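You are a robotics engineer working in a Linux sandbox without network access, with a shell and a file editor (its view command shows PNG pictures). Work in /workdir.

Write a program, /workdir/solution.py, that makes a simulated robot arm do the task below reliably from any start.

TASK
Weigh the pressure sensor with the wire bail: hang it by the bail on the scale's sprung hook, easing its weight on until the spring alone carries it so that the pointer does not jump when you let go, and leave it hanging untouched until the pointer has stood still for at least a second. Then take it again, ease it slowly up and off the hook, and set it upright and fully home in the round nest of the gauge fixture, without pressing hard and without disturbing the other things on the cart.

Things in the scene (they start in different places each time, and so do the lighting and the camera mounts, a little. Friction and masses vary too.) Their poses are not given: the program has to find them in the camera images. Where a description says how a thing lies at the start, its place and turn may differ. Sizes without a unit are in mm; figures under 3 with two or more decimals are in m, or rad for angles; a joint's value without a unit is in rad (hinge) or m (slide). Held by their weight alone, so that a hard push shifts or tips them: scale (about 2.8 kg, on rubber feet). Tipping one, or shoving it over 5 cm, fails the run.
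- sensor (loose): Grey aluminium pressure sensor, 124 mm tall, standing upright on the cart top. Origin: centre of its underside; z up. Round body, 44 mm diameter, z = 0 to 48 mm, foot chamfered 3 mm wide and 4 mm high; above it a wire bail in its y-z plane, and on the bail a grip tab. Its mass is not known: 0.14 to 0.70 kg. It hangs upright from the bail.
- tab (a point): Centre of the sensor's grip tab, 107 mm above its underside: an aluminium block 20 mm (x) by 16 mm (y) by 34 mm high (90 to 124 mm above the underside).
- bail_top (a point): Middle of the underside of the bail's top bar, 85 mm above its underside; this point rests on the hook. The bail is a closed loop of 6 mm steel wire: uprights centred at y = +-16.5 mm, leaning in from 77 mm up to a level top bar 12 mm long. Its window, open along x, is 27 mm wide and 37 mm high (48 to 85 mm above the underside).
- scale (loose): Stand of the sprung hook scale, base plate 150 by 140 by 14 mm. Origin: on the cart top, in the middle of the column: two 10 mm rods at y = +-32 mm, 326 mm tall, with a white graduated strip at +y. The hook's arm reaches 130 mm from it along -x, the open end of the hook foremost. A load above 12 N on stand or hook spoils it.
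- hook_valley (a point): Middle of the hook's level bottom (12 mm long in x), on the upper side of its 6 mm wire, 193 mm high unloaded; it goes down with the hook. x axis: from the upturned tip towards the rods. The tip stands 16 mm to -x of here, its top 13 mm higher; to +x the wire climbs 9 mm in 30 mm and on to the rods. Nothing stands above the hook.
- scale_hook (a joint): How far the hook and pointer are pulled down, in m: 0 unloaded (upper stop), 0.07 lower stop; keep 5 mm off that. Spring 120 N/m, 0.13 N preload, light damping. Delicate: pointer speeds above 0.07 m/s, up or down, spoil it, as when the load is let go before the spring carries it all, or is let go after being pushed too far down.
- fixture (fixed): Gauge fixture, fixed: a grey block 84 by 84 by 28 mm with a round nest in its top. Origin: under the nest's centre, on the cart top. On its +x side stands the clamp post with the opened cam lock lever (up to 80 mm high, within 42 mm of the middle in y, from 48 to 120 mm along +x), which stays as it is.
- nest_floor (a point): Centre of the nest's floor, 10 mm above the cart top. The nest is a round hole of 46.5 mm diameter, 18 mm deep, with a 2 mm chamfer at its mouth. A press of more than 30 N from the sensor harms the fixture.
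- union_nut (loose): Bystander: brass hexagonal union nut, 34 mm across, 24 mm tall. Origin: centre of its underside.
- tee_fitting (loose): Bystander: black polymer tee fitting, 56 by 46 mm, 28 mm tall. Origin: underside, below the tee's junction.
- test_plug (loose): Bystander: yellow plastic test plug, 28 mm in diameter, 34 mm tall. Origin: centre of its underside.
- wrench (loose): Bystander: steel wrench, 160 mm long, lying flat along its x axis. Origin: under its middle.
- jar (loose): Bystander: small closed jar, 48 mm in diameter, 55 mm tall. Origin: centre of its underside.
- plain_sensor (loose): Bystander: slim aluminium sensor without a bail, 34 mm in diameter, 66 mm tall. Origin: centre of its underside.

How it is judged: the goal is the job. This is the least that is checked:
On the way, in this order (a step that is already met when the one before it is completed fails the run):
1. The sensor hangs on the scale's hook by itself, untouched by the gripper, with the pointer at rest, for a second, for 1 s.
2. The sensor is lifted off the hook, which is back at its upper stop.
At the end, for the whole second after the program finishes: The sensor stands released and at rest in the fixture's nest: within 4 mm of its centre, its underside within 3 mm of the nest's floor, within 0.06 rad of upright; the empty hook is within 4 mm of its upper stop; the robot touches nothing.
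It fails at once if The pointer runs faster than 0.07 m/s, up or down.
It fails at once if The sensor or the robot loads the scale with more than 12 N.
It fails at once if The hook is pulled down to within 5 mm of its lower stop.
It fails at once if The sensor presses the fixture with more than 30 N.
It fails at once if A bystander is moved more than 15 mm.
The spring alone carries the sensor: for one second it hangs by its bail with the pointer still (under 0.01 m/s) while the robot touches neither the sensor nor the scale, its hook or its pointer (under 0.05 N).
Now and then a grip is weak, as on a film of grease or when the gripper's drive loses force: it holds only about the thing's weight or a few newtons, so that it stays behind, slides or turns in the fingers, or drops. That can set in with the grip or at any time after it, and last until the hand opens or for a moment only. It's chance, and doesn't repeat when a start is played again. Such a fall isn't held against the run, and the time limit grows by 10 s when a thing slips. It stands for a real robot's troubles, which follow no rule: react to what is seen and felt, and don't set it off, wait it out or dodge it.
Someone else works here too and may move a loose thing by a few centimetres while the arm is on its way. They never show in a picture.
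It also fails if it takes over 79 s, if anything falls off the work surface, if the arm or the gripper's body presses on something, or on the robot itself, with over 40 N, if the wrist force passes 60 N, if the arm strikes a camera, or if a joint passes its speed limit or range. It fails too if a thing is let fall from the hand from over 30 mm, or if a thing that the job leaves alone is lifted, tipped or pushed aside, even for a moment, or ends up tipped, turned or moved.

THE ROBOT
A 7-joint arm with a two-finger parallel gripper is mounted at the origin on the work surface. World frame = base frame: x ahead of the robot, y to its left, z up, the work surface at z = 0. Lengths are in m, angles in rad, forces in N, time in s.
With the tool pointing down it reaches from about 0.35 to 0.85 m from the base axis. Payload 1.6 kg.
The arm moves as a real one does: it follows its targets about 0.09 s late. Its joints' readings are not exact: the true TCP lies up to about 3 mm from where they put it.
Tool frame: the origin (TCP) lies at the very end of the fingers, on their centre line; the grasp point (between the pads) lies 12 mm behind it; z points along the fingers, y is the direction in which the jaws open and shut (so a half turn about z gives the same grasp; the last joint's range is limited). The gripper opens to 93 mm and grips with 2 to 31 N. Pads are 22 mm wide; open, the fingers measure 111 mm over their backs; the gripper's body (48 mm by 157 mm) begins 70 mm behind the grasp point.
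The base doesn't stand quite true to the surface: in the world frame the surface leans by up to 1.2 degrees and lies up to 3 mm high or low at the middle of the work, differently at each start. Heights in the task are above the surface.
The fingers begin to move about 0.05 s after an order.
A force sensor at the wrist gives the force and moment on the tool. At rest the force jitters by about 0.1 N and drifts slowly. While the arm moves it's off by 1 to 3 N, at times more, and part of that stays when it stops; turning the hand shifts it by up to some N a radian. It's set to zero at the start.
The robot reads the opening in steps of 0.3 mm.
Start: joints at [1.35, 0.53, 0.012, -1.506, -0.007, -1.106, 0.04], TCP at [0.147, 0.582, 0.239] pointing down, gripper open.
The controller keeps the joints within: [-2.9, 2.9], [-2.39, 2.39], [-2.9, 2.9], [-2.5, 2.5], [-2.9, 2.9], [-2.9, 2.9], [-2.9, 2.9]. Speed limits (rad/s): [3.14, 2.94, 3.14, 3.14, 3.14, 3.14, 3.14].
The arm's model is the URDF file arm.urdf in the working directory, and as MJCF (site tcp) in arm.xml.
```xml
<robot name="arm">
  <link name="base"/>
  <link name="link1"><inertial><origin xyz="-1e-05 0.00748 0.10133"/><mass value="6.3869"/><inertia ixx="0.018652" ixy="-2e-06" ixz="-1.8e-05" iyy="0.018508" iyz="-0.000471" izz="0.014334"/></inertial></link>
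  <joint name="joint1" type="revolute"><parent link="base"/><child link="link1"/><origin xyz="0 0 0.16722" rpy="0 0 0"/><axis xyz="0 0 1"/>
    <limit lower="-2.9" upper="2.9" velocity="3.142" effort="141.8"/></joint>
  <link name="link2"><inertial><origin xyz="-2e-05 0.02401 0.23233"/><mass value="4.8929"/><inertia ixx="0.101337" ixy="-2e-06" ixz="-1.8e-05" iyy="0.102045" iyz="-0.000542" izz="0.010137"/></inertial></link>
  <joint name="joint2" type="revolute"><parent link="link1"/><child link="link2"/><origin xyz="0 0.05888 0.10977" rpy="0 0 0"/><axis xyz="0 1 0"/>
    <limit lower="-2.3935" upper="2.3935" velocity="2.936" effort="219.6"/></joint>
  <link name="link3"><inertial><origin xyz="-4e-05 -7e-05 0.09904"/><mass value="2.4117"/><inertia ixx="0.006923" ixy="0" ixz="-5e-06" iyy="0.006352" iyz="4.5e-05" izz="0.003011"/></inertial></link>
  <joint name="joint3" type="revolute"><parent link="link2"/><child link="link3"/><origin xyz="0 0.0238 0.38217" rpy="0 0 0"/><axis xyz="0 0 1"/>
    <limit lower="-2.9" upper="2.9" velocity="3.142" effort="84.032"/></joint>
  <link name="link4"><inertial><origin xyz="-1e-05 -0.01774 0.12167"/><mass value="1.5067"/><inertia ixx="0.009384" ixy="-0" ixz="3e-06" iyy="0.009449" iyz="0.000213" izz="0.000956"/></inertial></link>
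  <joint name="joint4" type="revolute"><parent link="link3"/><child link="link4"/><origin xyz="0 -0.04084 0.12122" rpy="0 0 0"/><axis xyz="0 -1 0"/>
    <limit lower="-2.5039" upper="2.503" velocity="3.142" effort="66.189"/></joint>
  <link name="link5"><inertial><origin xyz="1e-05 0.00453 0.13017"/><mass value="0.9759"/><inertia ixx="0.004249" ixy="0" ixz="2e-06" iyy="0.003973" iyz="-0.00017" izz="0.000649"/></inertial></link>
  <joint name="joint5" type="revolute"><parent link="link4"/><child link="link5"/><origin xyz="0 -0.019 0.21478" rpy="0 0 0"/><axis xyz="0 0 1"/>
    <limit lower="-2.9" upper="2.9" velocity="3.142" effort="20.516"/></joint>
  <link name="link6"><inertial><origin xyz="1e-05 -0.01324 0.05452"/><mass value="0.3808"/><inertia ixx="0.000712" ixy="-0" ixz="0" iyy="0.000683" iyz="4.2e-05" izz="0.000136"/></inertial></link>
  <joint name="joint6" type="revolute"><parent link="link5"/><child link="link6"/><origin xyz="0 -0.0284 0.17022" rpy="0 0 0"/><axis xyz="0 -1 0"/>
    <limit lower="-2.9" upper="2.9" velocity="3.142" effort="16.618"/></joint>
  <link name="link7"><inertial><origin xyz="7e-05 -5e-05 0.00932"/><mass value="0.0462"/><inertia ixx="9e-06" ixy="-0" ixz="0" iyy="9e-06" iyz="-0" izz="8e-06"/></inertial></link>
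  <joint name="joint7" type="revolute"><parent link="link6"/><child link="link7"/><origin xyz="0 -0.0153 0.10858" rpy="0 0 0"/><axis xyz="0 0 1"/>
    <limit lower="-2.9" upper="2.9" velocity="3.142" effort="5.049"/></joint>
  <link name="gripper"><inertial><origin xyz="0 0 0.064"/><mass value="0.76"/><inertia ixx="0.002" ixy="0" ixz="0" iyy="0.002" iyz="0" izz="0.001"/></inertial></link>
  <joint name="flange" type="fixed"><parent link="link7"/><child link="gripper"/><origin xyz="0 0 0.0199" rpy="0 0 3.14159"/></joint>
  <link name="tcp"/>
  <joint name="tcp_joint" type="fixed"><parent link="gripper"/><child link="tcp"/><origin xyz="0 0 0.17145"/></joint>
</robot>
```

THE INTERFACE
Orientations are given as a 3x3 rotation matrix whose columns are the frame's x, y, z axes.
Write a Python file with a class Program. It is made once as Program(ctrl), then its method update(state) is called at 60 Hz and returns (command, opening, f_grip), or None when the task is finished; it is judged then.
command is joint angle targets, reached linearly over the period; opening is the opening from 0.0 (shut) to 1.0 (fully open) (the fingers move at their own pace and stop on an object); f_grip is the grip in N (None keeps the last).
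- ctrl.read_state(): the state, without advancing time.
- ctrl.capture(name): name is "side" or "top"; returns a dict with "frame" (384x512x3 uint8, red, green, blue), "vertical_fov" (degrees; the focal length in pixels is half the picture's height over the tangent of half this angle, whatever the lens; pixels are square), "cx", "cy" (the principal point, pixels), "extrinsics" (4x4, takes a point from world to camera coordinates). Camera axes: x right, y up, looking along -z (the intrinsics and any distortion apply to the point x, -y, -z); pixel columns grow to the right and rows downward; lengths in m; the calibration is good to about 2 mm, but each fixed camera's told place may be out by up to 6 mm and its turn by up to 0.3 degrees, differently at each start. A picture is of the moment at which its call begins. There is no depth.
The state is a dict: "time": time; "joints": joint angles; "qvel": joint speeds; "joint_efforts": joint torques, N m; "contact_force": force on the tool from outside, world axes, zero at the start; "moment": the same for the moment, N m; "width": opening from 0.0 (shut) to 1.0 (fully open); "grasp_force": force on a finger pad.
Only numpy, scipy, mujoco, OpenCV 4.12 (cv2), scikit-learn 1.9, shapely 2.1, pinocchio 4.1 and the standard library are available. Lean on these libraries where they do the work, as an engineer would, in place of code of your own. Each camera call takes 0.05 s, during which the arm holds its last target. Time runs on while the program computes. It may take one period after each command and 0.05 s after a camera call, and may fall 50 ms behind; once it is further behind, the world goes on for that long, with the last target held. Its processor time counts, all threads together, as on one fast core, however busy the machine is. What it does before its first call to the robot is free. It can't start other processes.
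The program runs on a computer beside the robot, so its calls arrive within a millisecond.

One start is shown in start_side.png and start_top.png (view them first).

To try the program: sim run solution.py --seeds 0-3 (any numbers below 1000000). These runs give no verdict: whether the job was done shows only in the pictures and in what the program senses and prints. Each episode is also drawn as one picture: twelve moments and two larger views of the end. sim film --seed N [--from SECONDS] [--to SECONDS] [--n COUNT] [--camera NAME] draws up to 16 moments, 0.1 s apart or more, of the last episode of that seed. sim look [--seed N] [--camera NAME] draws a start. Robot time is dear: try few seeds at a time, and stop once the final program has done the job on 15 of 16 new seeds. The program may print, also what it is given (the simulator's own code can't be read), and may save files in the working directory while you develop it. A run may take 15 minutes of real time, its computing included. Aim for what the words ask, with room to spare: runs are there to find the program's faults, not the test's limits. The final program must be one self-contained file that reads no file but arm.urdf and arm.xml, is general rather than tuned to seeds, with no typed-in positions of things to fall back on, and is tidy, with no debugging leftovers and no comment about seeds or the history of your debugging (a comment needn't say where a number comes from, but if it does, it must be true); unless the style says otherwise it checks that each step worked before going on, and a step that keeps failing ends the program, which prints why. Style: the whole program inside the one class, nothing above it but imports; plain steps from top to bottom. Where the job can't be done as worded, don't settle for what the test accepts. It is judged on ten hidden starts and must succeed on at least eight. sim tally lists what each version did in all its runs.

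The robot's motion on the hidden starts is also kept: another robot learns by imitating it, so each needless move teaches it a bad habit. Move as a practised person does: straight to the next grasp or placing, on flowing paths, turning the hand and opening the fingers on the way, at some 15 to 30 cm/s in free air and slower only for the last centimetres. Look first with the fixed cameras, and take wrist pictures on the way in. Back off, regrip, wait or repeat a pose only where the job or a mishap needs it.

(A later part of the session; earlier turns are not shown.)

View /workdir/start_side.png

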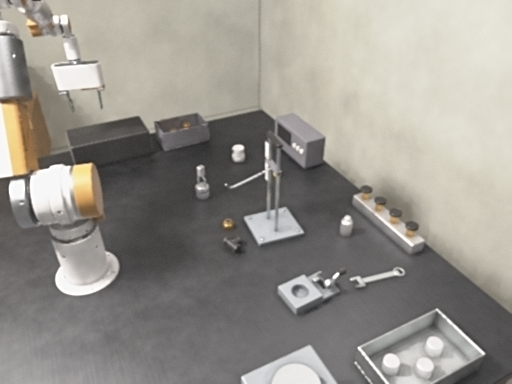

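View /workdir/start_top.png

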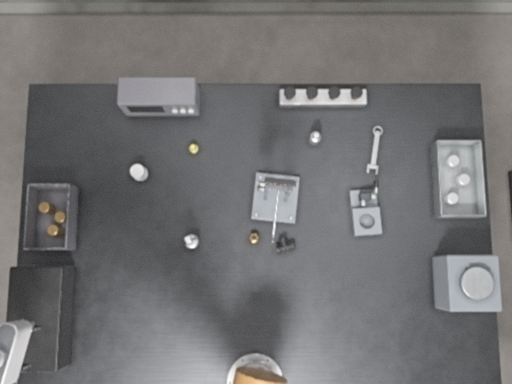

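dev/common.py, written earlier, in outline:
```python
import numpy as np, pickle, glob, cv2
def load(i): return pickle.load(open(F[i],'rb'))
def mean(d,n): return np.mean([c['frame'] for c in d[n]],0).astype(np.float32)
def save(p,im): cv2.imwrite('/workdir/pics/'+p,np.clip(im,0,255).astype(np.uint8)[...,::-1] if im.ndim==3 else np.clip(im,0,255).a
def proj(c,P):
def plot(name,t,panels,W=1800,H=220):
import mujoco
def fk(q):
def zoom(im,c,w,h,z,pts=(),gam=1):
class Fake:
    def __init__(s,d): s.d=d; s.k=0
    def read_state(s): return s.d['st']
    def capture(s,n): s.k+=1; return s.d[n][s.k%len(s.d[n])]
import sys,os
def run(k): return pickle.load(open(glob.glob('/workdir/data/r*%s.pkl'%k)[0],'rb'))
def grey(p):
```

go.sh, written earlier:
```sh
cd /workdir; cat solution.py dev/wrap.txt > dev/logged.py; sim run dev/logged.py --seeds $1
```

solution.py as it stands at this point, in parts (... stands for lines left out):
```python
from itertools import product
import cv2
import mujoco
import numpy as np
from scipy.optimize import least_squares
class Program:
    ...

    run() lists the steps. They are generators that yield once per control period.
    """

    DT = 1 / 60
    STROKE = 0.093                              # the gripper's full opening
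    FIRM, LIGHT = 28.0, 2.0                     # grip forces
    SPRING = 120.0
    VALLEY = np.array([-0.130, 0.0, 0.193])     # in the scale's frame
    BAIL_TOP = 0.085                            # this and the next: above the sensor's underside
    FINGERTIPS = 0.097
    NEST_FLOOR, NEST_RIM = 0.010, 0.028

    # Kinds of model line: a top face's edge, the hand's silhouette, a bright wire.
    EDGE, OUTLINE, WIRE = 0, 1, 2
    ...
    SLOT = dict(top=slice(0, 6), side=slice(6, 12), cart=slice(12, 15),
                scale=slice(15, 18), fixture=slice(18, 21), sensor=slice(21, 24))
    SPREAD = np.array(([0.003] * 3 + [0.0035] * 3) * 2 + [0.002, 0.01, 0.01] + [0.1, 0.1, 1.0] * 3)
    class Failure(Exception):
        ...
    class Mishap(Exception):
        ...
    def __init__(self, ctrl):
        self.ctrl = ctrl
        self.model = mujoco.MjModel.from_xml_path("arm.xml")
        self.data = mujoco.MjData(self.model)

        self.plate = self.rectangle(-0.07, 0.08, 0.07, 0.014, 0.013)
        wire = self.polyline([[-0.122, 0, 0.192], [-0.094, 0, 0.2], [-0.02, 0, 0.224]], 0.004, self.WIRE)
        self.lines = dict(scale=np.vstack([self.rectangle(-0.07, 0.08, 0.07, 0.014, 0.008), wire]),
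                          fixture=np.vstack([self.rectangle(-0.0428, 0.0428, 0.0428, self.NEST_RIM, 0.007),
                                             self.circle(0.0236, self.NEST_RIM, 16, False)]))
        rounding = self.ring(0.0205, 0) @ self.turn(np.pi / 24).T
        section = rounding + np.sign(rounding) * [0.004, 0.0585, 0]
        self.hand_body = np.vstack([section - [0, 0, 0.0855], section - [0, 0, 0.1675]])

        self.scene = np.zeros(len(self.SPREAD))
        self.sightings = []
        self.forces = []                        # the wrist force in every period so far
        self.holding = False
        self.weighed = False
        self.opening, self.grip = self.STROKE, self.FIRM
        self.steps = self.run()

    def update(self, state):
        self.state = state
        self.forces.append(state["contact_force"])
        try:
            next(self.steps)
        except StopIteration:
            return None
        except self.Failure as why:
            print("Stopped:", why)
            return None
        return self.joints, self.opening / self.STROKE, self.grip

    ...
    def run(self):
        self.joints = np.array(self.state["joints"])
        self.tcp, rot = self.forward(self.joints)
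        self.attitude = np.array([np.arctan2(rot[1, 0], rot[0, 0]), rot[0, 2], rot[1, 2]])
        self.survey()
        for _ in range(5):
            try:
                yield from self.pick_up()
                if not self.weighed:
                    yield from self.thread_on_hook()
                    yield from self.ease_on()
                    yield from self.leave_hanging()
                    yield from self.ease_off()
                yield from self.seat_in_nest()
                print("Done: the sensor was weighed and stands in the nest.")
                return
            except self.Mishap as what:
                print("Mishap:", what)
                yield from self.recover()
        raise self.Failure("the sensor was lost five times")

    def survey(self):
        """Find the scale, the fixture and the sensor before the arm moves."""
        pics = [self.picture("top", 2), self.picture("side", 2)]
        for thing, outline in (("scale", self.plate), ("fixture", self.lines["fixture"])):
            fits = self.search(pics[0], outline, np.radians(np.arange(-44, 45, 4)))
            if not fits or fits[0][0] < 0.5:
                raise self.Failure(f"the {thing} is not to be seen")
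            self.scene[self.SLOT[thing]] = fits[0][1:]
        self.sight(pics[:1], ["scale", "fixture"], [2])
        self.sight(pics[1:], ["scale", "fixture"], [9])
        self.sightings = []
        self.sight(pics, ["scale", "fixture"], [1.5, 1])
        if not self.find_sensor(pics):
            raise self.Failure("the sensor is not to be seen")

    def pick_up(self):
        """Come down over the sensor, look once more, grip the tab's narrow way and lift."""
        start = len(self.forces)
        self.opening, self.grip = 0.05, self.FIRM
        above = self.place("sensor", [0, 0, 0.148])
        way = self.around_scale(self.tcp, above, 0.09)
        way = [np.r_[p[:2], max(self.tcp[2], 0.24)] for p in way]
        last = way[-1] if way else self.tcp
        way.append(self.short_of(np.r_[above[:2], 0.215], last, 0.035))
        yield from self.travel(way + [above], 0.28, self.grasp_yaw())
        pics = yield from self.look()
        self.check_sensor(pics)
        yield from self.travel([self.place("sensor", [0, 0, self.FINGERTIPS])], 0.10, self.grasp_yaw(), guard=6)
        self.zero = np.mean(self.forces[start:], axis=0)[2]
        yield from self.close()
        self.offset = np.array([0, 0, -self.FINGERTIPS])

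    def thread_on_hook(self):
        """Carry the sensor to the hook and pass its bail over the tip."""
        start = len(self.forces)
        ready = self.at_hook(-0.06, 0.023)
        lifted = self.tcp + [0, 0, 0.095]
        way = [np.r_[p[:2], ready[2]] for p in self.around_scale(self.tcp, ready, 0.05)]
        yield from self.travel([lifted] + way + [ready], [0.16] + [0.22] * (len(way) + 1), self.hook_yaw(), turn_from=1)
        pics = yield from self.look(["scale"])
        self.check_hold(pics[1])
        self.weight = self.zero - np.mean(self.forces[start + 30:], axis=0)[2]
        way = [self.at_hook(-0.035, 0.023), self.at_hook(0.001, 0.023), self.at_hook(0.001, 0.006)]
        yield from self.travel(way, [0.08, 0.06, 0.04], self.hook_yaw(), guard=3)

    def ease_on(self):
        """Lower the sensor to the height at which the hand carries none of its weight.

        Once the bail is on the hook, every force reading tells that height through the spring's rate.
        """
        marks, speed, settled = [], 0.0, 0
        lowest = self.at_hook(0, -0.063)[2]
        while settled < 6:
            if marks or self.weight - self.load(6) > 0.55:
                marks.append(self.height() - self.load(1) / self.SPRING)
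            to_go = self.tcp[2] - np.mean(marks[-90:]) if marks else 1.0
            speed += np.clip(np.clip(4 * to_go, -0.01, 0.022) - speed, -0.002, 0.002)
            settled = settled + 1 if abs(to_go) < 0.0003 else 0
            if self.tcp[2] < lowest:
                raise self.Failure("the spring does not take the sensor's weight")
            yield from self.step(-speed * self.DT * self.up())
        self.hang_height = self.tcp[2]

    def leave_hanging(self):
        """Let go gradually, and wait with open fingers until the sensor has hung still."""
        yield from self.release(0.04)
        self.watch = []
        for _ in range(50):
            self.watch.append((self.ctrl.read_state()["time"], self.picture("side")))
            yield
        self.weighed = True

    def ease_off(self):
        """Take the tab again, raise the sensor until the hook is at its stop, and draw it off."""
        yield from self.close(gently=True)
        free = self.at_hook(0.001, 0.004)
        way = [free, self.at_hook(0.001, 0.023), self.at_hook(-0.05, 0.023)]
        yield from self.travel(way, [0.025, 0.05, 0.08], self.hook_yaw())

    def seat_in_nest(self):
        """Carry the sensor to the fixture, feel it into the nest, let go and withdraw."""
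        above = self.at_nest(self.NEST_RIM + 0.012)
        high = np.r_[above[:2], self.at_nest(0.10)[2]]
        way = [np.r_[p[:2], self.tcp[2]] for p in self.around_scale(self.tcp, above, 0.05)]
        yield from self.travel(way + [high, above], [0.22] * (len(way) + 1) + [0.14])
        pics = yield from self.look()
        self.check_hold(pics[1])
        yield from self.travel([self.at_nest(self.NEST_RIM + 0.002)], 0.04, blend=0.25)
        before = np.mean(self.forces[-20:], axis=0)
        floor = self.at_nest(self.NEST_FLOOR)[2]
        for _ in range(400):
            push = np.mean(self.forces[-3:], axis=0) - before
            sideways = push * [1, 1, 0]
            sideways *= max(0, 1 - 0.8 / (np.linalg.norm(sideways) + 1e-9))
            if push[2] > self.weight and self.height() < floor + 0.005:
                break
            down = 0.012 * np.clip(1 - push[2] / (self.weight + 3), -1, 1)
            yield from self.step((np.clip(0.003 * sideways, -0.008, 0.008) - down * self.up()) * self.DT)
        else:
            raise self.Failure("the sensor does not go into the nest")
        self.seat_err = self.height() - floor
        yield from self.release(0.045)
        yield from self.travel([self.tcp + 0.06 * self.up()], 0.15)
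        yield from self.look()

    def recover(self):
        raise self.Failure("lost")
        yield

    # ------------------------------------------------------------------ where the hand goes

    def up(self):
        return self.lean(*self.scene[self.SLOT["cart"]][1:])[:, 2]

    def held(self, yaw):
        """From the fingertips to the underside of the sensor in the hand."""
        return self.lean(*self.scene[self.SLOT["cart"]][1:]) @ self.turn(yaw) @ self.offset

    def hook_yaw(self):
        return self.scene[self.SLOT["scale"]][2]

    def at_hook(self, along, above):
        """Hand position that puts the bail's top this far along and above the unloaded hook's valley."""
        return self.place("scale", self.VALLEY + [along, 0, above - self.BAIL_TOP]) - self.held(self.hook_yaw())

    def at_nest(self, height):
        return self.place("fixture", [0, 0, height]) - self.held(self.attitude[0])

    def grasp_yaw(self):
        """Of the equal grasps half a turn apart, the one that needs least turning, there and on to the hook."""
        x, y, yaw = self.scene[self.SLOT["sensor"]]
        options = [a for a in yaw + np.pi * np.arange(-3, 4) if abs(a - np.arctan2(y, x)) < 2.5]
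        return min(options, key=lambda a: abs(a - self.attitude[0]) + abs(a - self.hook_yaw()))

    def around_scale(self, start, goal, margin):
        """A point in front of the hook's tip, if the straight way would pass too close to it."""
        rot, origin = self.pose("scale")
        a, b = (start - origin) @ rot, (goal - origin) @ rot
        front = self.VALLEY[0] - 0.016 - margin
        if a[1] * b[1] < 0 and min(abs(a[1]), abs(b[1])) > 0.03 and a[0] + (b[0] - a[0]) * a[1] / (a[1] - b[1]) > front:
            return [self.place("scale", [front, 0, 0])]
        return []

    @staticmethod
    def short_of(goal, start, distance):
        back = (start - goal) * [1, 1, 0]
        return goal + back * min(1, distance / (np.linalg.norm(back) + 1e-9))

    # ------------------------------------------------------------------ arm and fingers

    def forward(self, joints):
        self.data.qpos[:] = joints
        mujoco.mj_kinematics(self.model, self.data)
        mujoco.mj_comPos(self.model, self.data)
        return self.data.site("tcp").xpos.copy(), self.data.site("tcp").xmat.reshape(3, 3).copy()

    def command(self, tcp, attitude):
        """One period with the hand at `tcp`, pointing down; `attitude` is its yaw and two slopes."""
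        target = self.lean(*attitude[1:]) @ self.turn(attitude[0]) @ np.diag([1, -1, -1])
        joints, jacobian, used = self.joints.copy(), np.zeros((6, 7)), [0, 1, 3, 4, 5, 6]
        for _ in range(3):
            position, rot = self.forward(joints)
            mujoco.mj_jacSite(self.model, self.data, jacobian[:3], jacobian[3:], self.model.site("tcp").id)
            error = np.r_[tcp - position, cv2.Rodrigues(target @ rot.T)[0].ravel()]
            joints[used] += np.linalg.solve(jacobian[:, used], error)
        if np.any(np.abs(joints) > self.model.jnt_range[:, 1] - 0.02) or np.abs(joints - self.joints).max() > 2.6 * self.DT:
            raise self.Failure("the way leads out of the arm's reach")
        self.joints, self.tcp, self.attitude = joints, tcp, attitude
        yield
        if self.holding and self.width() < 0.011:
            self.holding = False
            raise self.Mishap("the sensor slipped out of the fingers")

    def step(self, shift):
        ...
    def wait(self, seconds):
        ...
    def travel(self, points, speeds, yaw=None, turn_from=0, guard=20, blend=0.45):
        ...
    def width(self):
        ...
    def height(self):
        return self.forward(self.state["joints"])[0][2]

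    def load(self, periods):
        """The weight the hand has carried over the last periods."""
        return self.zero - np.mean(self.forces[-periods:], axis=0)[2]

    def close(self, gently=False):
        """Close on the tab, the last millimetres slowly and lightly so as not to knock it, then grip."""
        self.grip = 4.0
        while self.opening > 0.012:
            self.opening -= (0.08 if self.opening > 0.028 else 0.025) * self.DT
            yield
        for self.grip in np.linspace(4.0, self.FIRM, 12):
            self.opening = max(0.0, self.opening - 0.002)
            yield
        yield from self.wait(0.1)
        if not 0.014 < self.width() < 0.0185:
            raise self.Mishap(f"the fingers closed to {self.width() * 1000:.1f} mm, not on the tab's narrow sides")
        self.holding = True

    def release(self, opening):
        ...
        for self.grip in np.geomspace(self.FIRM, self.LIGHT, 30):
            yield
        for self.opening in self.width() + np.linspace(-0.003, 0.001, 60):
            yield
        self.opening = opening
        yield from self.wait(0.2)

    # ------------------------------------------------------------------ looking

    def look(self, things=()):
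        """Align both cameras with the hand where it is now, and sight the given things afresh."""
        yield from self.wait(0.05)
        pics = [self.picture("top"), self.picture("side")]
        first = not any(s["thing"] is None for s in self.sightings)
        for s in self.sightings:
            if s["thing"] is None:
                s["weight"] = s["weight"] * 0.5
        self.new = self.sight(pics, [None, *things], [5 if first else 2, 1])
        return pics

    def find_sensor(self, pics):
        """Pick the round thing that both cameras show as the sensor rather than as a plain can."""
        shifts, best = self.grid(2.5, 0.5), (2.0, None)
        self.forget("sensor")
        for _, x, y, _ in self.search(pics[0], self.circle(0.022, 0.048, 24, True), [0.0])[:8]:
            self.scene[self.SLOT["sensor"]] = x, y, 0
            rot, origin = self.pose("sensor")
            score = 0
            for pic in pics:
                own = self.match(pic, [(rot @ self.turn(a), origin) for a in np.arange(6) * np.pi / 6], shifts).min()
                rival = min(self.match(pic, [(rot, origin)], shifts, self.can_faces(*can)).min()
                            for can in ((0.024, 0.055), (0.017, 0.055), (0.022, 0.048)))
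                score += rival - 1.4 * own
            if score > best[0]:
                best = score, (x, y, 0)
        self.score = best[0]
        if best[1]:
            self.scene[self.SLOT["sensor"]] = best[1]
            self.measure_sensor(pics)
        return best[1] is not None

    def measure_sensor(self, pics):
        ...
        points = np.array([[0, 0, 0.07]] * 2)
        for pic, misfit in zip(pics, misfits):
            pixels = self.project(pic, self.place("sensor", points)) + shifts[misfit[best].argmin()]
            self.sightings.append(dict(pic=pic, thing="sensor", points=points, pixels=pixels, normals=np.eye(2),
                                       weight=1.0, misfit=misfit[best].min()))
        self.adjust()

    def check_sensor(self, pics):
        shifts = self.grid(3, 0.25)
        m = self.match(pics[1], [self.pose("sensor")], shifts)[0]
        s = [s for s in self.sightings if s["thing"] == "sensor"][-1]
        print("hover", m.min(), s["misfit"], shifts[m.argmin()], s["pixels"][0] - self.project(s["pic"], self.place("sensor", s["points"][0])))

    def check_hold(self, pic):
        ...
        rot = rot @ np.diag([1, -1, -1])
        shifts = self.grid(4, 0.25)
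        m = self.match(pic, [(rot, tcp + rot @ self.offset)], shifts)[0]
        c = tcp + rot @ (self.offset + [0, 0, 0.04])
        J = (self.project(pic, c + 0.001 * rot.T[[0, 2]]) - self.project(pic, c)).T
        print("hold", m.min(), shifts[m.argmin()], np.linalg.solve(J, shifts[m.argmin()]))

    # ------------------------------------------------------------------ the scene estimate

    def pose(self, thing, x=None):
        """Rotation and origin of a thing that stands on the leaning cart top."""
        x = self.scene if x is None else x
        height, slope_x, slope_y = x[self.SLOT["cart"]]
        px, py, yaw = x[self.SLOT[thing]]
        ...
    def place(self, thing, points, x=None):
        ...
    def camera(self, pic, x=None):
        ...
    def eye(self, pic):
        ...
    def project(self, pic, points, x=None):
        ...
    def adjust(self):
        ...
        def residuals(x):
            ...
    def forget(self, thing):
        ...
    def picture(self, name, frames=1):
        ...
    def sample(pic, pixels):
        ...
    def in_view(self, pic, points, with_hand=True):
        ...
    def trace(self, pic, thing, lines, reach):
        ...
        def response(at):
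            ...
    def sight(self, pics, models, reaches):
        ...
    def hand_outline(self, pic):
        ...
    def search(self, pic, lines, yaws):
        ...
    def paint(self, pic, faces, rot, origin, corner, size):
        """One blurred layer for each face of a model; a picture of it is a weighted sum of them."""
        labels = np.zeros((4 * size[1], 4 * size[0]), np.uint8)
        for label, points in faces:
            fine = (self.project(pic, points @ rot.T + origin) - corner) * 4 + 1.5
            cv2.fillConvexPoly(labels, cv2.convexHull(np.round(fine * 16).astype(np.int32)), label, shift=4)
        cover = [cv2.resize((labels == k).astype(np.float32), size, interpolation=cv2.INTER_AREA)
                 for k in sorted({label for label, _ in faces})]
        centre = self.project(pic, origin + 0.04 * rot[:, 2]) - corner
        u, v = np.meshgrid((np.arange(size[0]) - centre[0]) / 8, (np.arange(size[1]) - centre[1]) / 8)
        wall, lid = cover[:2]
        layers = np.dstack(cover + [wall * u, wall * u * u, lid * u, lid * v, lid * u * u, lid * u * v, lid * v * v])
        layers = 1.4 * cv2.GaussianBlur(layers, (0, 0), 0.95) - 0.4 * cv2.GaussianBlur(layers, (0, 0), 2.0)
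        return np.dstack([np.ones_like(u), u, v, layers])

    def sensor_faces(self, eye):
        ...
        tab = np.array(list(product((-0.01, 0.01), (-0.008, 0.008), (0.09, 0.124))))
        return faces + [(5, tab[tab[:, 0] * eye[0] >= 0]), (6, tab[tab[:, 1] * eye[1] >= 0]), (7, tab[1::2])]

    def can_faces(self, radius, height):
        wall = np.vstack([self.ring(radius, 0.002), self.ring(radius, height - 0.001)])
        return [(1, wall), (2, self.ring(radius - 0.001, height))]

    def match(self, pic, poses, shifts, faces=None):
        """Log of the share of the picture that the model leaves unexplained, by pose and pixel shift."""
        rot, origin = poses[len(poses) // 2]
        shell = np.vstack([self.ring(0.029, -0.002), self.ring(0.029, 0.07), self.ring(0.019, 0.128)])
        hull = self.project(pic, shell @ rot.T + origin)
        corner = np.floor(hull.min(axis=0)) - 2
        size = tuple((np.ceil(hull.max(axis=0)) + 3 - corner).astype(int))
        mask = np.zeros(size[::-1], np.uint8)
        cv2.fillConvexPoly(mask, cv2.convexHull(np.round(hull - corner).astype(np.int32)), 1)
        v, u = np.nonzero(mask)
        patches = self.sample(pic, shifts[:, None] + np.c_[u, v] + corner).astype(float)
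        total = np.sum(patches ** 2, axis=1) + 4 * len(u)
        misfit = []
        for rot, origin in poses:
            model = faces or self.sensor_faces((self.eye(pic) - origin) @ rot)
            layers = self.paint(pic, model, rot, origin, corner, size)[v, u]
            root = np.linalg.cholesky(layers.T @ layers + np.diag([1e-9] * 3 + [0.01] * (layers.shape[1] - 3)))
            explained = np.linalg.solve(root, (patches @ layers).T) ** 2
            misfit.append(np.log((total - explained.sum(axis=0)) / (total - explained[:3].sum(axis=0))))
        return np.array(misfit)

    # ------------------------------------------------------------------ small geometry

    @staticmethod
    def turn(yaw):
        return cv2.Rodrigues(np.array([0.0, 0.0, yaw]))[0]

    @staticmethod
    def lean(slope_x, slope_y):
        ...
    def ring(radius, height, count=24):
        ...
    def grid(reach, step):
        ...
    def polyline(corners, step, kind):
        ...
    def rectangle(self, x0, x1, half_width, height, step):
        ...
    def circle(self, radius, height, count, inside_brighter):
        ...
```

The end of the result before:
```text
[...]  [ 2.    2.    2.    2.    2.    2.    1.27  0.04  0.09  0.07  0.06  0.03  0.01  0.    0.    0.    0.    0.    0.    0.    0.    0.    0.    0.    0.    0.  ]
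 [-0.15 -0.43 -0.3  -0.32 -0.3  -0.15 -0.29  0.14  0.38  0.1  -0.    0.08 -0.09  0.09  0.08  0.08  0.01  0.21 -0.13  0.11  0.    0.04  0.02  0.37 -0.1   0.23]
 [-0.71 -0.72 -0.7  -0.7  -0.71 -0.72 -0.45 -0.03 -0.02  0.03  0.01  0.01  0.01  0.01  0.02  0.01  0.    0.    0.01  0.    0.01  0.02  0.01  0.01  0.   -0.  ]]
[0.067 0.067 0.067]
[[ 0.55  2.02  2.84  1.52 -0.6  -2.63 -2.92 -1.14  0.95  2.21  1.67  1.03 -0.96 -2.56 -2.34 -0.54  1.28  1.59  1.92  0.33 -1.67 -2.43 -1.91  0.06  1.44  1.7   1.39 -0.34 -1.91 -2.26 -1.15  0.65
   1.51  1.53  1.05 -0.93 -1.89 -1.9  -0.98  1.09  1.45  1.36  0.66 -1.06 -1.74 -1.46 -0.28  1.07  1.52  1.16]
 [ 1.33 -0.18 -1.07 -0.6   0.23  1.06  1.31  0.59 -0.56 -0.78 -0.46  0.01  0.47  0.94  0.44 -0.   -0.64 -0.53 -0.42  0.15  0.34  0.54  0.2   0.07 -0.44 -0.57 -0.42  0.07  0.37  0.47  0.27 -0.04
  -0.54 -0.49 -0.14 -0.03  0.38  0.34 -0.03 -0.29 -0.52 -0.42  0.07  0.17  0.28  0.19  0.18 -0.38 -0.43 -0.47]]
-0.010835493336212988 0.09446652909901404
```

```bash
cd /workdir; python - <<'E'
s=open('solution.py').read()
def between(a,b,new):
    global s
    i=s.index(a); j=s.index(b,i); s=s[:i]+new+s[j:]
def rep(a,b):
    global s
    assert a in s,a
    s=s.replace(a,b)
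rep("    SPRING = 120.0\n","    SPRING, PRELOAD = 120.0, 0.13\n")
rep("""        self.forces = []                        # the wrist force in every period so far
        self.holding = False
        self.weighed = False
""","""        self.forces, self.moments = [], []      # the wrist's readings in every period so far
        self.holding = self.on_hook = self.weighed = False
""")
rep("""        self.forces.append(state["contact_force"])
""","""        self.forces.append(state["contact_force"])
        self.moments.append(state["moment"])
""")
between("        for _ in range(5):\n            try:","    def survey",'''        for _ in range(5):
            try:
                if not self.on_hook:
                    yield from self.pick_up()
                    if not self.weighed:
                        yield from self.thread_on_hook()
                        yield from self.ease_on()
                if self.on_hook:
                    yield from self.leave_hanging()
                    yield from self.ease_off()
                yield from self.seat_in_nest()
                print("Done: the sensor was weighed and stands in the nest.")
                return
            except self.Mishap as what:
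                print(f"Mishap at {self.state['time']:.1f} s: {what}")
                yield from self.recover()
        raise self.Failure("five mishaps in one job")

''')
rep("""        if not self.find_sensor(pics):
""","""        self.backdrop = pics[1]
        if not self.find_sensor(pics):
""")
between("    def pick_up","    # ------------------------------------------------------------------ where",'''    def pick_up(self):
        """Come down over the sensor, look once more, grip the tab by its narrow way."""
        self.opening = 0.05
        above = self.place("sensor", [0, 0, 0.148])
        way = [np.r_[p[:2], max(self.tcp[2], 0.24)] for p in self.around_scale(above, 0.09)]
        back = ([self.tcp] + way)[-1][:2] - above[:2]
        way.append(np.r_[above[:2] + back * min(1, 0.035 / np.linalg.norm(back)), np.clip(self.tcp[2], above[2], 0.215)])
        start = len(self.forces)
        yield from self.travel(way + [above], [0.28] * len(way) + [0.18], self.grasp_yaw())
        pics = yield from self.look()
        self.check_sensor(pics[1])
        yield from self.travel([self.place("sensor", [0, 0, self.FINGERTIPS])], 0.10, self.grasp_yaw(), guard=6)
        self.zero = np.mean(self.forces[start:], axis=0)[2]
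        self.offset = np.array([0, 0, -self.FINGERTIPS])
        yield from self.close()

    def thread_on_hook(self):
        """Lift the sensor, carry it to the hook and pass its bail over the tip."""
        start = len(self.forces) + 30
        ready = self.at_hook(-0.06, 0.023)
        way = [self.tcp + 0.095 * self.up()] + [np.r_[p[:2], ready[2]] for p in self.around_scale(ready, 0.05)]
        yield from self.travel(way + [ready], [0.16] + [0.22] * len(way), self.hook_yaw(), turn_from=1)
        pics = yield from self.look()
        self.check_scale(pics)
        self.check_hold(pics[1])
        self.weight = self.zero - np.mean(self.forces[start:], axis=0)[2]
        if not 1.0 < self.weight < 7.4:
            raise self.Failure(f"the hand carries {self.weight:.1f} N, which is not the sensor's weight")
        way = [self.at_hook(-0.035, 0.023), self.at_hook(0.002, 0.023), self.at_hook(0.002, 0.007)]
        yield from self.travel(way, [0.08, 0.06, 0.04], self.hook_yaw(), guard=3)
        self.on_hook = True
        self.level = np.mean(self.moments[-20:], axis=0)

    def ease_on(self):
        """Lower the sensor to the height at which the hand carries none of its weight, and let go.

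        Once the bail is on the hook, every force reading tells that height through the spring's rate.
        """
        marks, speed, settled = [], 0.0, 0
        lowest = self.at_hook(0, -0.063)[2]
        for _ in range(600):
            on_spring = self.weight - self.load(6)
            if marks or on_spring > 0.55:
                marks.append(self.height() - self.load(1) / self.SPRING)
            steer = self.give_way(on_spring)
            if np.linalg.norm(steer) > 0.002:
                marks = marks[-8:]
            to_go = self.tcp[2] - np.mean(marks[-90:]) if marks else 1.0
            speed += np.clip(np.clip(4 * to_go, -0.01, 0.022) - speed, -0.002, 0.002)
            settled = settled + 1 if abs(to_go) < 0.0003 and len(marks) > 30 else 0
            if settled > 5 or self.tcp[2] < lowest:
                break
            yield from self.step((steer - speed * self.up()) * self.DT)
        if settled <= 5:
            raise self.Failure("the spring does not take the sensor's weight")
        self.hanging = self.tcp
        yield from self.fade_grip()

    def leave_hanging(self):
        """Wait with open fingers until the side camera shows that the pointer has stood still."""
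        self.opening = 0.04
        yield from self.wait(0.15)
        if self.weighed:
            return
        pic = self.picture("side")
        arm = self.polyline([[-0.1, 0, 0.198], [-0.005, 0, 0.228]], 0.003, self.WIRE)[:, :3]
        arm = self.place("scale", arm) - self.sag() * self.up()
        strip = self.project(pic, arm + np.linspace(-0.008, 0.008, 9)[:, None, None] * self.up())
        rate = np.sqrt(self.SPRING / (self.weight / 9.81 + 0.02))
        times, views = [], []
        start = still_since = self.state["time"]
        while self.state["time"] < still_since + 1.7:
            times.append(self.state["time"])
            views.append(self.sample(self.picture("side"), strip))
            if len(views) >= 9 and rate * self.bobbing(times[-9:], views[-9:], 0.002, rate) > 0.008:
                still_since = times[-5]
            if times[-1] > start + 10:
                raise self.Failure("the pointer does not come to rest")
            yield
        self.weighed = True
        print(f"The sensor weighs about {self.weight / 9.81:.2f} kg.")

    def ease_off(self):
        """Take the tab again and raise the sensor until the hook is at its stop and the bail above its tip."""
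        yield from self.close()
        start, speed = self.tcp[2], 0.0
        while self.tcp[2] < start + self.sag() + 0.004:
            expected = min(self.weight, (self.height() - start - 0.002) * self.SPRING)
            if self.load(6) < expected - 0.7:
                raise self.Mishap("the sensor stays on the hook and slides in the fingers")
            speed = min(speed + 0.002, 0.025)
            yield from self.step((self.give_way(self.weight - self.load(6)) + speed * self.up()) * self.DT)
        if self.load(12) < 0.5 * self.weight:
            raise self.Mishap("the sensor did not come off the hook")

    def seat_in_nest(self):
        """Carry the sensor to the fixture, feel it into the nest, let go and withdraw."""
        above = self.at_nest(self.NEST_RIM + 0.015)
        if self.on_hook:
            clear = self.tcp + 0.019 * self.up()
            way, speeds = [clear, clear - 0.055 * self.pose("scale")[0][:, 0]], [0.05, 0.09]
        else:
            way, speeds = [np.r_[self.tcp[:2], self.at_nest(0.11)[2]]], [0.16]
        way += [np.r_[p[:2], way[-1][2]] for p in self.around_scale(above, 0.05, way[-1])]
        way += [self.at_nest(0.10), above]
        yield from self.travel(way, speeds + [0.22] * (len(way) - len(speeds) - 1) + [0.14])
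        pics = yield from self.look()
        self.check_hold(pics[1])
        yield from self.travel([self.at_nest(self.NEST_RIM + 0.005)], 0.04, blend=0.25)
        yield from self.feel_home()
        self.holding, self.opening = False, 0.045
        yield from self.wait(0.25)
        yield from self.travel([self.tcp + 0.06 * self.up()], 0.15)
        pics = yield from self.look()
        self.check_nest(pics[1])

    def feel_home(self):
        """Lower the sensor until the nest's floor carries it, yielding to the chamfers on the way."""
        self.level = np.mean(self.moments[-12:], axis=0)
        free = np.mean(self.forces[-30:], axis=0)[2]
        floor, blocked = self.at_nest(self.NEST_FLOOR)[2], 0.0
        for _ in range(720):
            push = np.mean(self.forces[-2:], axis=0)[2] - free
            to_go = self.height() - floor
            if push > max(2.5, 0.7 * self.weight) and to_go < 0.006:
                self.seat_err = to_go
                return
            side = self.side_force(0.28)
            velocity = side * min(0.003, 0.008 / (np.linalg.norm(side) + 1e-9)) * (np.linalg.norm(side) > 0.3)
            velocity -= (0.02 if 0.006 < to_go < 0.011 else 0.008) * np.clip(1 - push / 5, -0.5, 1) * self.up()
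            blocked = blocked + self.DT if (push > 2.5 or blocked > 0.6) and to_go > 0.012 else 0.0
            if blocked > 0.6:
                # Standing on the rim: circle outwards until the chamfers catch.
                angle = 7 * np.sqrt(blocked - 0.6)
                velocity += 0.012 * np.array([np.cos(angle), np.sin(angle), 0])
            yield from self.step(velocity * self.DT)
        raise self.Failure("the sensor does not go into the nest")

    def recover(self):
        """After a mishap, get the open hand ready to take the sensor again from where it now is."""
        raise self.Failure("lost")
        yield

''')
between("    def around_scale","    # ------------------------------------------------------------------ arm",'''    def around_scale(self, goal, margin, start=None):
        """A point in front of the hook's tip, if the straight way would pass too close to it."""
        rot, origin = self.pose("scale")
        a, b = ((self.tcp if start is None else start) - origin) @ rot, (goal - origin) @ rot
        front = self.VALLEY[0] - 0.016 - margin
        crosses = a[1] * b[1] < 0 and min(abs(a[1]), abs(b[1])) > 0.03
        if crosses and a[0] + (b[0] - a[0]) * a[1] / (a[1] - b[1]) > front:
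            return [self.place("scale", [front, 0, 0])]
        return []

    def sag(self):
        """How far the sensor's weight pulls the hook down."""
        return (self.weight - self.PRELOAD) / self.SPRING

''')
rep("""        if self.holding and self.width() < 0.011:
""","""        if self.on_hook and np.linalg.norm((self.tcp - self.at_hook(0, 0))[:2]) > 0.018:
            self.on_hook = False
        if self.holding and self.width() < 0.011:
""")
between("    def close(","    # ------------------------------------------------------------------ looking",'''    def side_force(self, lever):
        """The level force on a point `lever` below the wrist; the moment shows it better than the force does."""
        moment = np.mean(self.moments[-3:], axis=0) - self.level
        return np.array([-moment[1], moment[0], 0]) / lever

    def give_way(self, on_spring):
        """The level velocity that lets the bail find the bottom of the hook."""
        side = self.side_force(0.185)
        size = np.linalg.norm(side) + 1e-9
        on_slope = np.clip((size - 0.15) / max(on_spring, 0.5) / 0.3 - 1, 0, 1)
        return side / size * (0.0008 * max(0, size - 0.15) + 0.005 * on_slope)

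    def close(self):
        """Close on the tab, the last millimetres slowly and lightly so as not to knock it, then grip."""
        self.grip = 4.0
        while self.opening > 0.014:
            self.opening -= (0.1 if self.opening > 0.028 else 0.03) * self.DT
            yield
        for self.grip in np.linspace(4.0, self.FIRM, 10):
            self.opening = max(0.0, self.opening - 0.002)
            yield
        yield from self.wait(0.05)
        if not 0.014 < self.width() < 0.0185:
            raise self.Mishap(f"the fingers closed to {self.width() * 1000:.1f} mm, not on the tab's narrow way")
        self.holding = True

    def fade_grip(self):
        """Let the pads' force die away, so that what load is left passes to the spring slowly."""
        self.holding = False
        for self.grip in np.geomspace(self.FIRM, self.LIGHT, 15):
            yield
        yield from self.wait(0.05)
        self.opening = self.width() - 0.00025
        for _ in range(90):
            if self.state["grasp_force"] < 0.02:
                break
            self.opening += 0.00022 * min(self.state["grasp_force"] + 0.02, self.LIGHT) * self.DT
            yield
        for _ in range(12):
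            self.opening += 0.005 * self.DT
            yield

''')
between("    def look(","    def find_sensor",'''    def look(self):
        """Take both pictures and align the cameras with the hand where it is now."""
        yield from self.wait(0.05)
        pics = [self.picture("top"), self.picture("side")]
        older = [s for s in self.sightings if s["thing"] is None]
        for s in older:
            s["weight"] = s["weight"] * 0.5
        self.sight(pics, [None], [2 if older else 5, 1])
        return pics

''')
between("    def check_sensor","    # ------------------------------------------------------------------ the scene",'''    def check_sensor(self, pic):
        """Make sure that the sensor still stands where it was seen."""
        seen = [s for s in self.sightings if s["thing"] == "sensor"][-1]
        shifts = self.grid(3, 0.5)
        misfit = self.match(pic, [self.pose("sensor")], shifts)[0]
        now = self.project(pic, self.place("sensor", seen["points"][0])) + shifts[misfit.argmin()]
        print("hover", misfit.min(), seen["misfit"], shifts[misfit.argmin()], now - seen["pixels"][0])
        if np.linalg.norm(now - seen["pixels"][0]) > 1.2 or misfit.min() > 0.5 * seen["misfit"]:
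            raise self.Mishap("the sensor has been moved")

    def check_scale(self, pics):
        new = [self.trace(pic, "scale", self.lines["scale"], 16) for pic in pics]
        print("scale", [s and (len(s["pixels"]), s["shift"]) for s in new])

    def check_hold(self, pic):
        """Measure how the sensor sits in the fingers: it can only be off along the pads."""
        tcp, rot = self.forward(pic["joints"])
        rot = rot @ np.diag([1, -1, -1])
        origin = tcp + rot @ self.offset
        slides = np.array(list(product(np.arange(-0.008, 0.0081, 0.0005), [0], np.arange(-0.024, 0.0061, 0.001))))
        middle = origin + 0.04 * rot[:, 2]
        shifts = self.project(pic, middle + slides @ rot.T) - self.project(pic, middle)
        misfit = self.match(pic, [(rot, origin)], shifts, backdrop=self.backdrop)[0]
        slide = slides[misfit.argmin()]
        print("hold", misfit.min(), slide * 1000)
        if misfit.min() < -1.0:
            self.offset = self.offset + slide

    def check_nest(self, pic):
        rot, origin = self.pose("fixture")
        shifts = self.grid(4, 0.5)
        misfit = self.match(pic, [(self.turn(self.attitude[0]), origin + self.NEST_FLOOR * rot[:, 2])], shifts, backdrop=self.backdrop)[0]
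        print("nest", misfit.min(), shifts[misfit.argmin()])

    @staticmethod
    def bobbing(times, views, spacing, rate):
        """Amplitude at the spring's own rate of the up and down motion in views whose rows are `spacing` apart."""
        mean = np.mean(views, axis=0)
        slope = np.gradient(mean, spacing, axis=0)
        basis = np.c_[slope.ravel(), mean.ravel(), np.ones(mean.size)]
        heights = np.linalg.lstsq(basis, (views - mean).reshape(len(views), -1).T, rcond=None)[0][0]
        phase = rate * np.array(times)
        wave = np.linalg.lstsq(np.c_[np.cos(phase), np.sin(phase), np.ones(len(phase))], heights, rcond=None)[0]
        return np.hypot(*wave[:2])

''')
between("    def match(","    # ------------------------------------------------------------------ small",'''    def match(self, pic, poses, shifts, faces=None, backdrop=None):
        """Log of the share of the picture that the model leaves unexplained, by pose and pixel shift.

        `backdrop` is an earlier picture that shows what lies behind the model.
        """
        rot, origin = poses[0]
        shell = np.vstack([self.ring(0.029, -0.002), self.ring(0.029, 0.07), self.ring(0.019, 0.128)])
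        hull = self.project(pic, shell @ rot.T + origin)
        corner = np.floor(hull.min(axis=0)) - 2
        size = tuple((np.ceil(hull.max(axis=0)) + 3 - corner).astype(int))
        mask = np.zeros(size[::-1], np.uint8)
        cv2.fillConvexPoly(mask, cv2.convexHull(np.round(hull - corner).astype(np.int32)), 1)
        v, u = np.nonzero(mask)
        pixels = shifts[:, None] + np.c_[u, v] + corner
        patches = self.sample(pic, pixels).astype(float)
        total = np.sum(patches ** 2, axis=1) + 4 * len(u)
        misfit = []
        for rot, origin in poses:
            model = faces or self.sensor_faces((self.eye(pic) - origin) @ rot)
            layers, cover = (part[v, u] for part in self.paint(pic, model, rot, origin, corner, size))
            root = np.linalg.cholesky(layers.T @ layers + np.diag([1e-9] * 3 + [0.01] * (layers.shape[1] - 3)))
            basis = np.linalg.solve(root, layers.T).T
            parts = patches @ basis
            left, whole = total - np.sum(parts ** 2, axis=1), total - np.sum(parts[:, :3] ** 2, axis=1)
            if backdrop:
                behind = self.sample(backdrop, pixels) * (1 - cover)
                behind -= behind @ basis @ basis.T
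                left -= np.sum(behind * patches, axis=1) ** 2 / np.sum(behind ** 2, axis=1)
            misfit.append(np.log(left / whole))
        return np.array(misfit)

''')
rep('''        return np.dstack([np.ones_like(u), u, v, layers])''','''        return np.dstack([np.ones_like(u), u, v, layers]), layers[..., :len(cover)].sum(axis=2)''')
open('solution.py','w').write(s)
E
cd dev; cat > t6.py <<'E'
from common import *
from solution import Program
P=Program(None)
for k in sys.argv[1:]:
    log,pics,V=run(k); P.backdrop=grey(pics[1]); P.weight=V['weight']
    for i,p in enumerate(pics):
        if 'look' in p['phase'] and p['name']=='side' and p['holding']:
            P.scene=pics[i+1]['scene'] if i+1<len(pics) else V['scene']; P.offset=np.array([0,0,-.097]); P.check_hold(grey(p))
    H=[grey(p) for p in pics if 'hanging' in p['phase']]; P.scene=H[0]['scene']
    arm = P.polyline([[-0.1, 0, 0.198], [-0.005, 0, 0.228]], 0.003, 0)[:, :3]
    arm = P.place("scale", arm) - P.sag() * P.up()
    strip = P.project(H[0], arm + np.linspace(-0.008, 0.008, 9)[:, None, None] * P.up())
    rate = np.sqrt(120 / (P.weight / 9.81 + 0.02)); T=[p['time'] for p in H]; W=[P.sample(p,strip) for p in H]
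    print(np.round([1000*rate*P.bobbing(T[i:i+9],W[i:i+9],.002,rate) for i in range(0,len(H)-8,2)],1))
E
python t6.py 21757917 60835960
```

```text
hold -2.755898503161263 [-2.  0. -4.]
hold -2.0469654139092994 [ 3.5  0.  -7. ]
[7.4 5.2 3.2 2.7 2.3 2.1 1.5 1.2 1.5 1.7 1.9 1.9 1.8 1.7 1.6 1.1 0.8 0.4 0.1 0.2 0.1]
hold -1.7994638120699955 [-0.5  0.  -1. ]
hold -1.795670735589539 [ 8.  0. -5.]
[8.8 4.8 3.3 3.  1.  1.5 0.8 0.8 0.7 0.7 0.6 1.5 1.1 1.  0.4 0.7 0.4 0.3 0.3 0.2 0.1]
```

```bash
cd /workdir; sed -i 's/0.002, rate) > 0.008/0.002, rate) > 0.006/' solution.py; python - <<'E'
s=open('dev/wrap.txt').read()
s=s.replace("'hang_height',","")
s=s.replace("    def update(s,st):","""    def fade_grip(s):
        R=s.pose('scale')[0]; print('hang rel',((s.tcp-s.at_hook(0,0))@R+[0,0,s.sag()])*1000)
        yield from super().fade_grip()
    def bobbing(s,*a):
        b=Base.bobbing(*a); s.ev.append(round(b*a[-1]*1000,1)); return b
    def feel_home(s):
        yield from super().feel_home()
        print('seat rel',(s.tcp-s.at_nest(.01))*1000,'bob',np.array(s.ev[::3]))
    def update(s,st):""")
open('dev/wrap.txt','w').write(s)
E
sh dev/go.sh 1-4
```

```text
seed 1: ran (28.87 s, 0.9 s of it while the program computed)
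  peaks (forces smoothed over 0.04 s; joint_speed as a share of its limit): {'wrist_N': 5.87, 'joint_speed': 0.27}
  printed:
    hover -1.9991968703813798 -2.3797121404087482 [0.5 0.5] [0.392 0.437]
    scale [(77, array([0., 0.])), (74, array([0., 0.]))]
    hold -1.8378678544039635 [-0.5  0.  -1. ]
    hang rel [ 3.823  0.05  -1.581]
    The sensor weighs about 0.42 kg.
    hold -2.1994814156238824 [ 0.  0. -4.]
    seat rel [ 2.906  1.807 -3.144] bob [0.4 0.3 0.6 0.8 0.2 0.2]
    nest -1.4609661058349008 [0.5 0. ]
    Done: the sensor was weighed and stands in the nest.
    14044036.pkl t=27.4 {'zero': 0.0062, 'weight': 4.1429, 'seat_err': -0.0024, 'score': 4.1063, 'offset': [-0.0005, 0.0, -0.102]}
    [ -1.912   6.311   1.965  -4.472  -1.195   1.706   0.193   0.366  -1.998   2.112  -0.117   4.382  -4.295 -11.582  -2.385] [ 0.615  0.129  0.148  0.453  0.304  0.021  0.417 -0.227  0.   ]
seed 2: ran (6.41 s, 0.71 s of it while the program computed)
  peaks (forces smoothed over 0.04 s; joint_speed as a share of its limit): {'wrist_N': 1.0, 'joint_speed': 0.25}; upsets: ['sensor was moved 19 mm at 4.5 s']
  printed:
    hover -0.8824888972559849 -2.4478355406831964 [-0.5  0. ] [-0.488 -0.7  ]
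    Mishap at 5.0 s: the sensor has been moved
    Stopped: lost
    67122671.pkl t=5.0 {'score': 4.3084}
    [ 3.873  1.539  2.423  0.886  3.659  3.764  1.868 -2.36   2.307 -0.616  8.638 -1.257 -5.184  5.014  9.292] [ 0.695  0.036 -0.229  0.411  0.184 -0.251  0.492 -0.278  2.862]
seed 3: ran (6.73 s, 0.82 s of it while the program computed)
  peaks (forces smoothed over 0.04 s; joint_speed as a share of its limit): {'wrist_N': 1.03, 'joint_speed': 0.24}; upsets: ['sensor was moved 25 mm at 4.2 s']
  printed:
    hover -0.674609061940287 -1.2500004295993492 [-3.  -0.5] [-2.909 -0.948]
    Mishap at 5.3 s: the sensor has been moved
    Stopped: lost
    35455833.pkl t=5.3 {'score': 3.4806}
    [ 3.452  3.301  2.704 -2.26   2.755  2.938  0.759 -1.672  1.439  0.352  3.54  -5.436 -1.57   7.271 -1.019] [ 0.63  -0.064 -0.247  0.513  0.138  0.002  0.561 -0.326  1.326]
seed 4: ran (30.28 s, 0.92 s of it while the program computed)
  peaks (forces smoothed over 0.04 s; joint_speed as a share of its limit): {'wrist_N': 6.27, 'joint_speed': 0.32}
  printed:
    hover -2.7436715798545452 -2.672186562498702 [0. 0.] [-0.087  0.267]
    scale [(51, array([0., 0.])), (83, array([0., 0.]))]
    hold -2.392823698510277 [ 6.  0. -5.]
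    hang rel [ 5.374 -0.186 -3.463]
    The sensor weighs about 0.50 kg.
    hold -2.013673507112936 [-1.5  0.   0. ]
    seat rel [ 2.766  3.392 -4.412] bob [1.5 0.7 0.8 0.6 0.8 0.8]
    nest -1.5252435402023161 [0.5 0. ]
    Done: the sensor was weighed and stands in the nest.
    91061437.pkl t=28.8 {'zero': -0.0378, 'weight': 4.8821, 'seat_err': -0.0037, 'score': 4.2358, 'offset': [0.0045, 0.0, -0.102]}
    [-1.5    2.032 -1.404 -1.229 -0.685  1.965  1.948  3.095  0.486 -0.704  1.356  3.869 -1.146 -6.478 -1.202] [ 0.681 -0.033  0.065  0.59   0.327 -0.027  0.473 -0.334  0.838]
seed 1 drawn, picture: /workdir/pics/film_32_1.png
seed 2 drawn, picture: /workdir/pics/film_32_2.png
seed 3 drawn, picture: /workdir/pics/film_32_3.png
seed 4 drawn, picture: /workdir/pics/film_32_4.png
4 run
```

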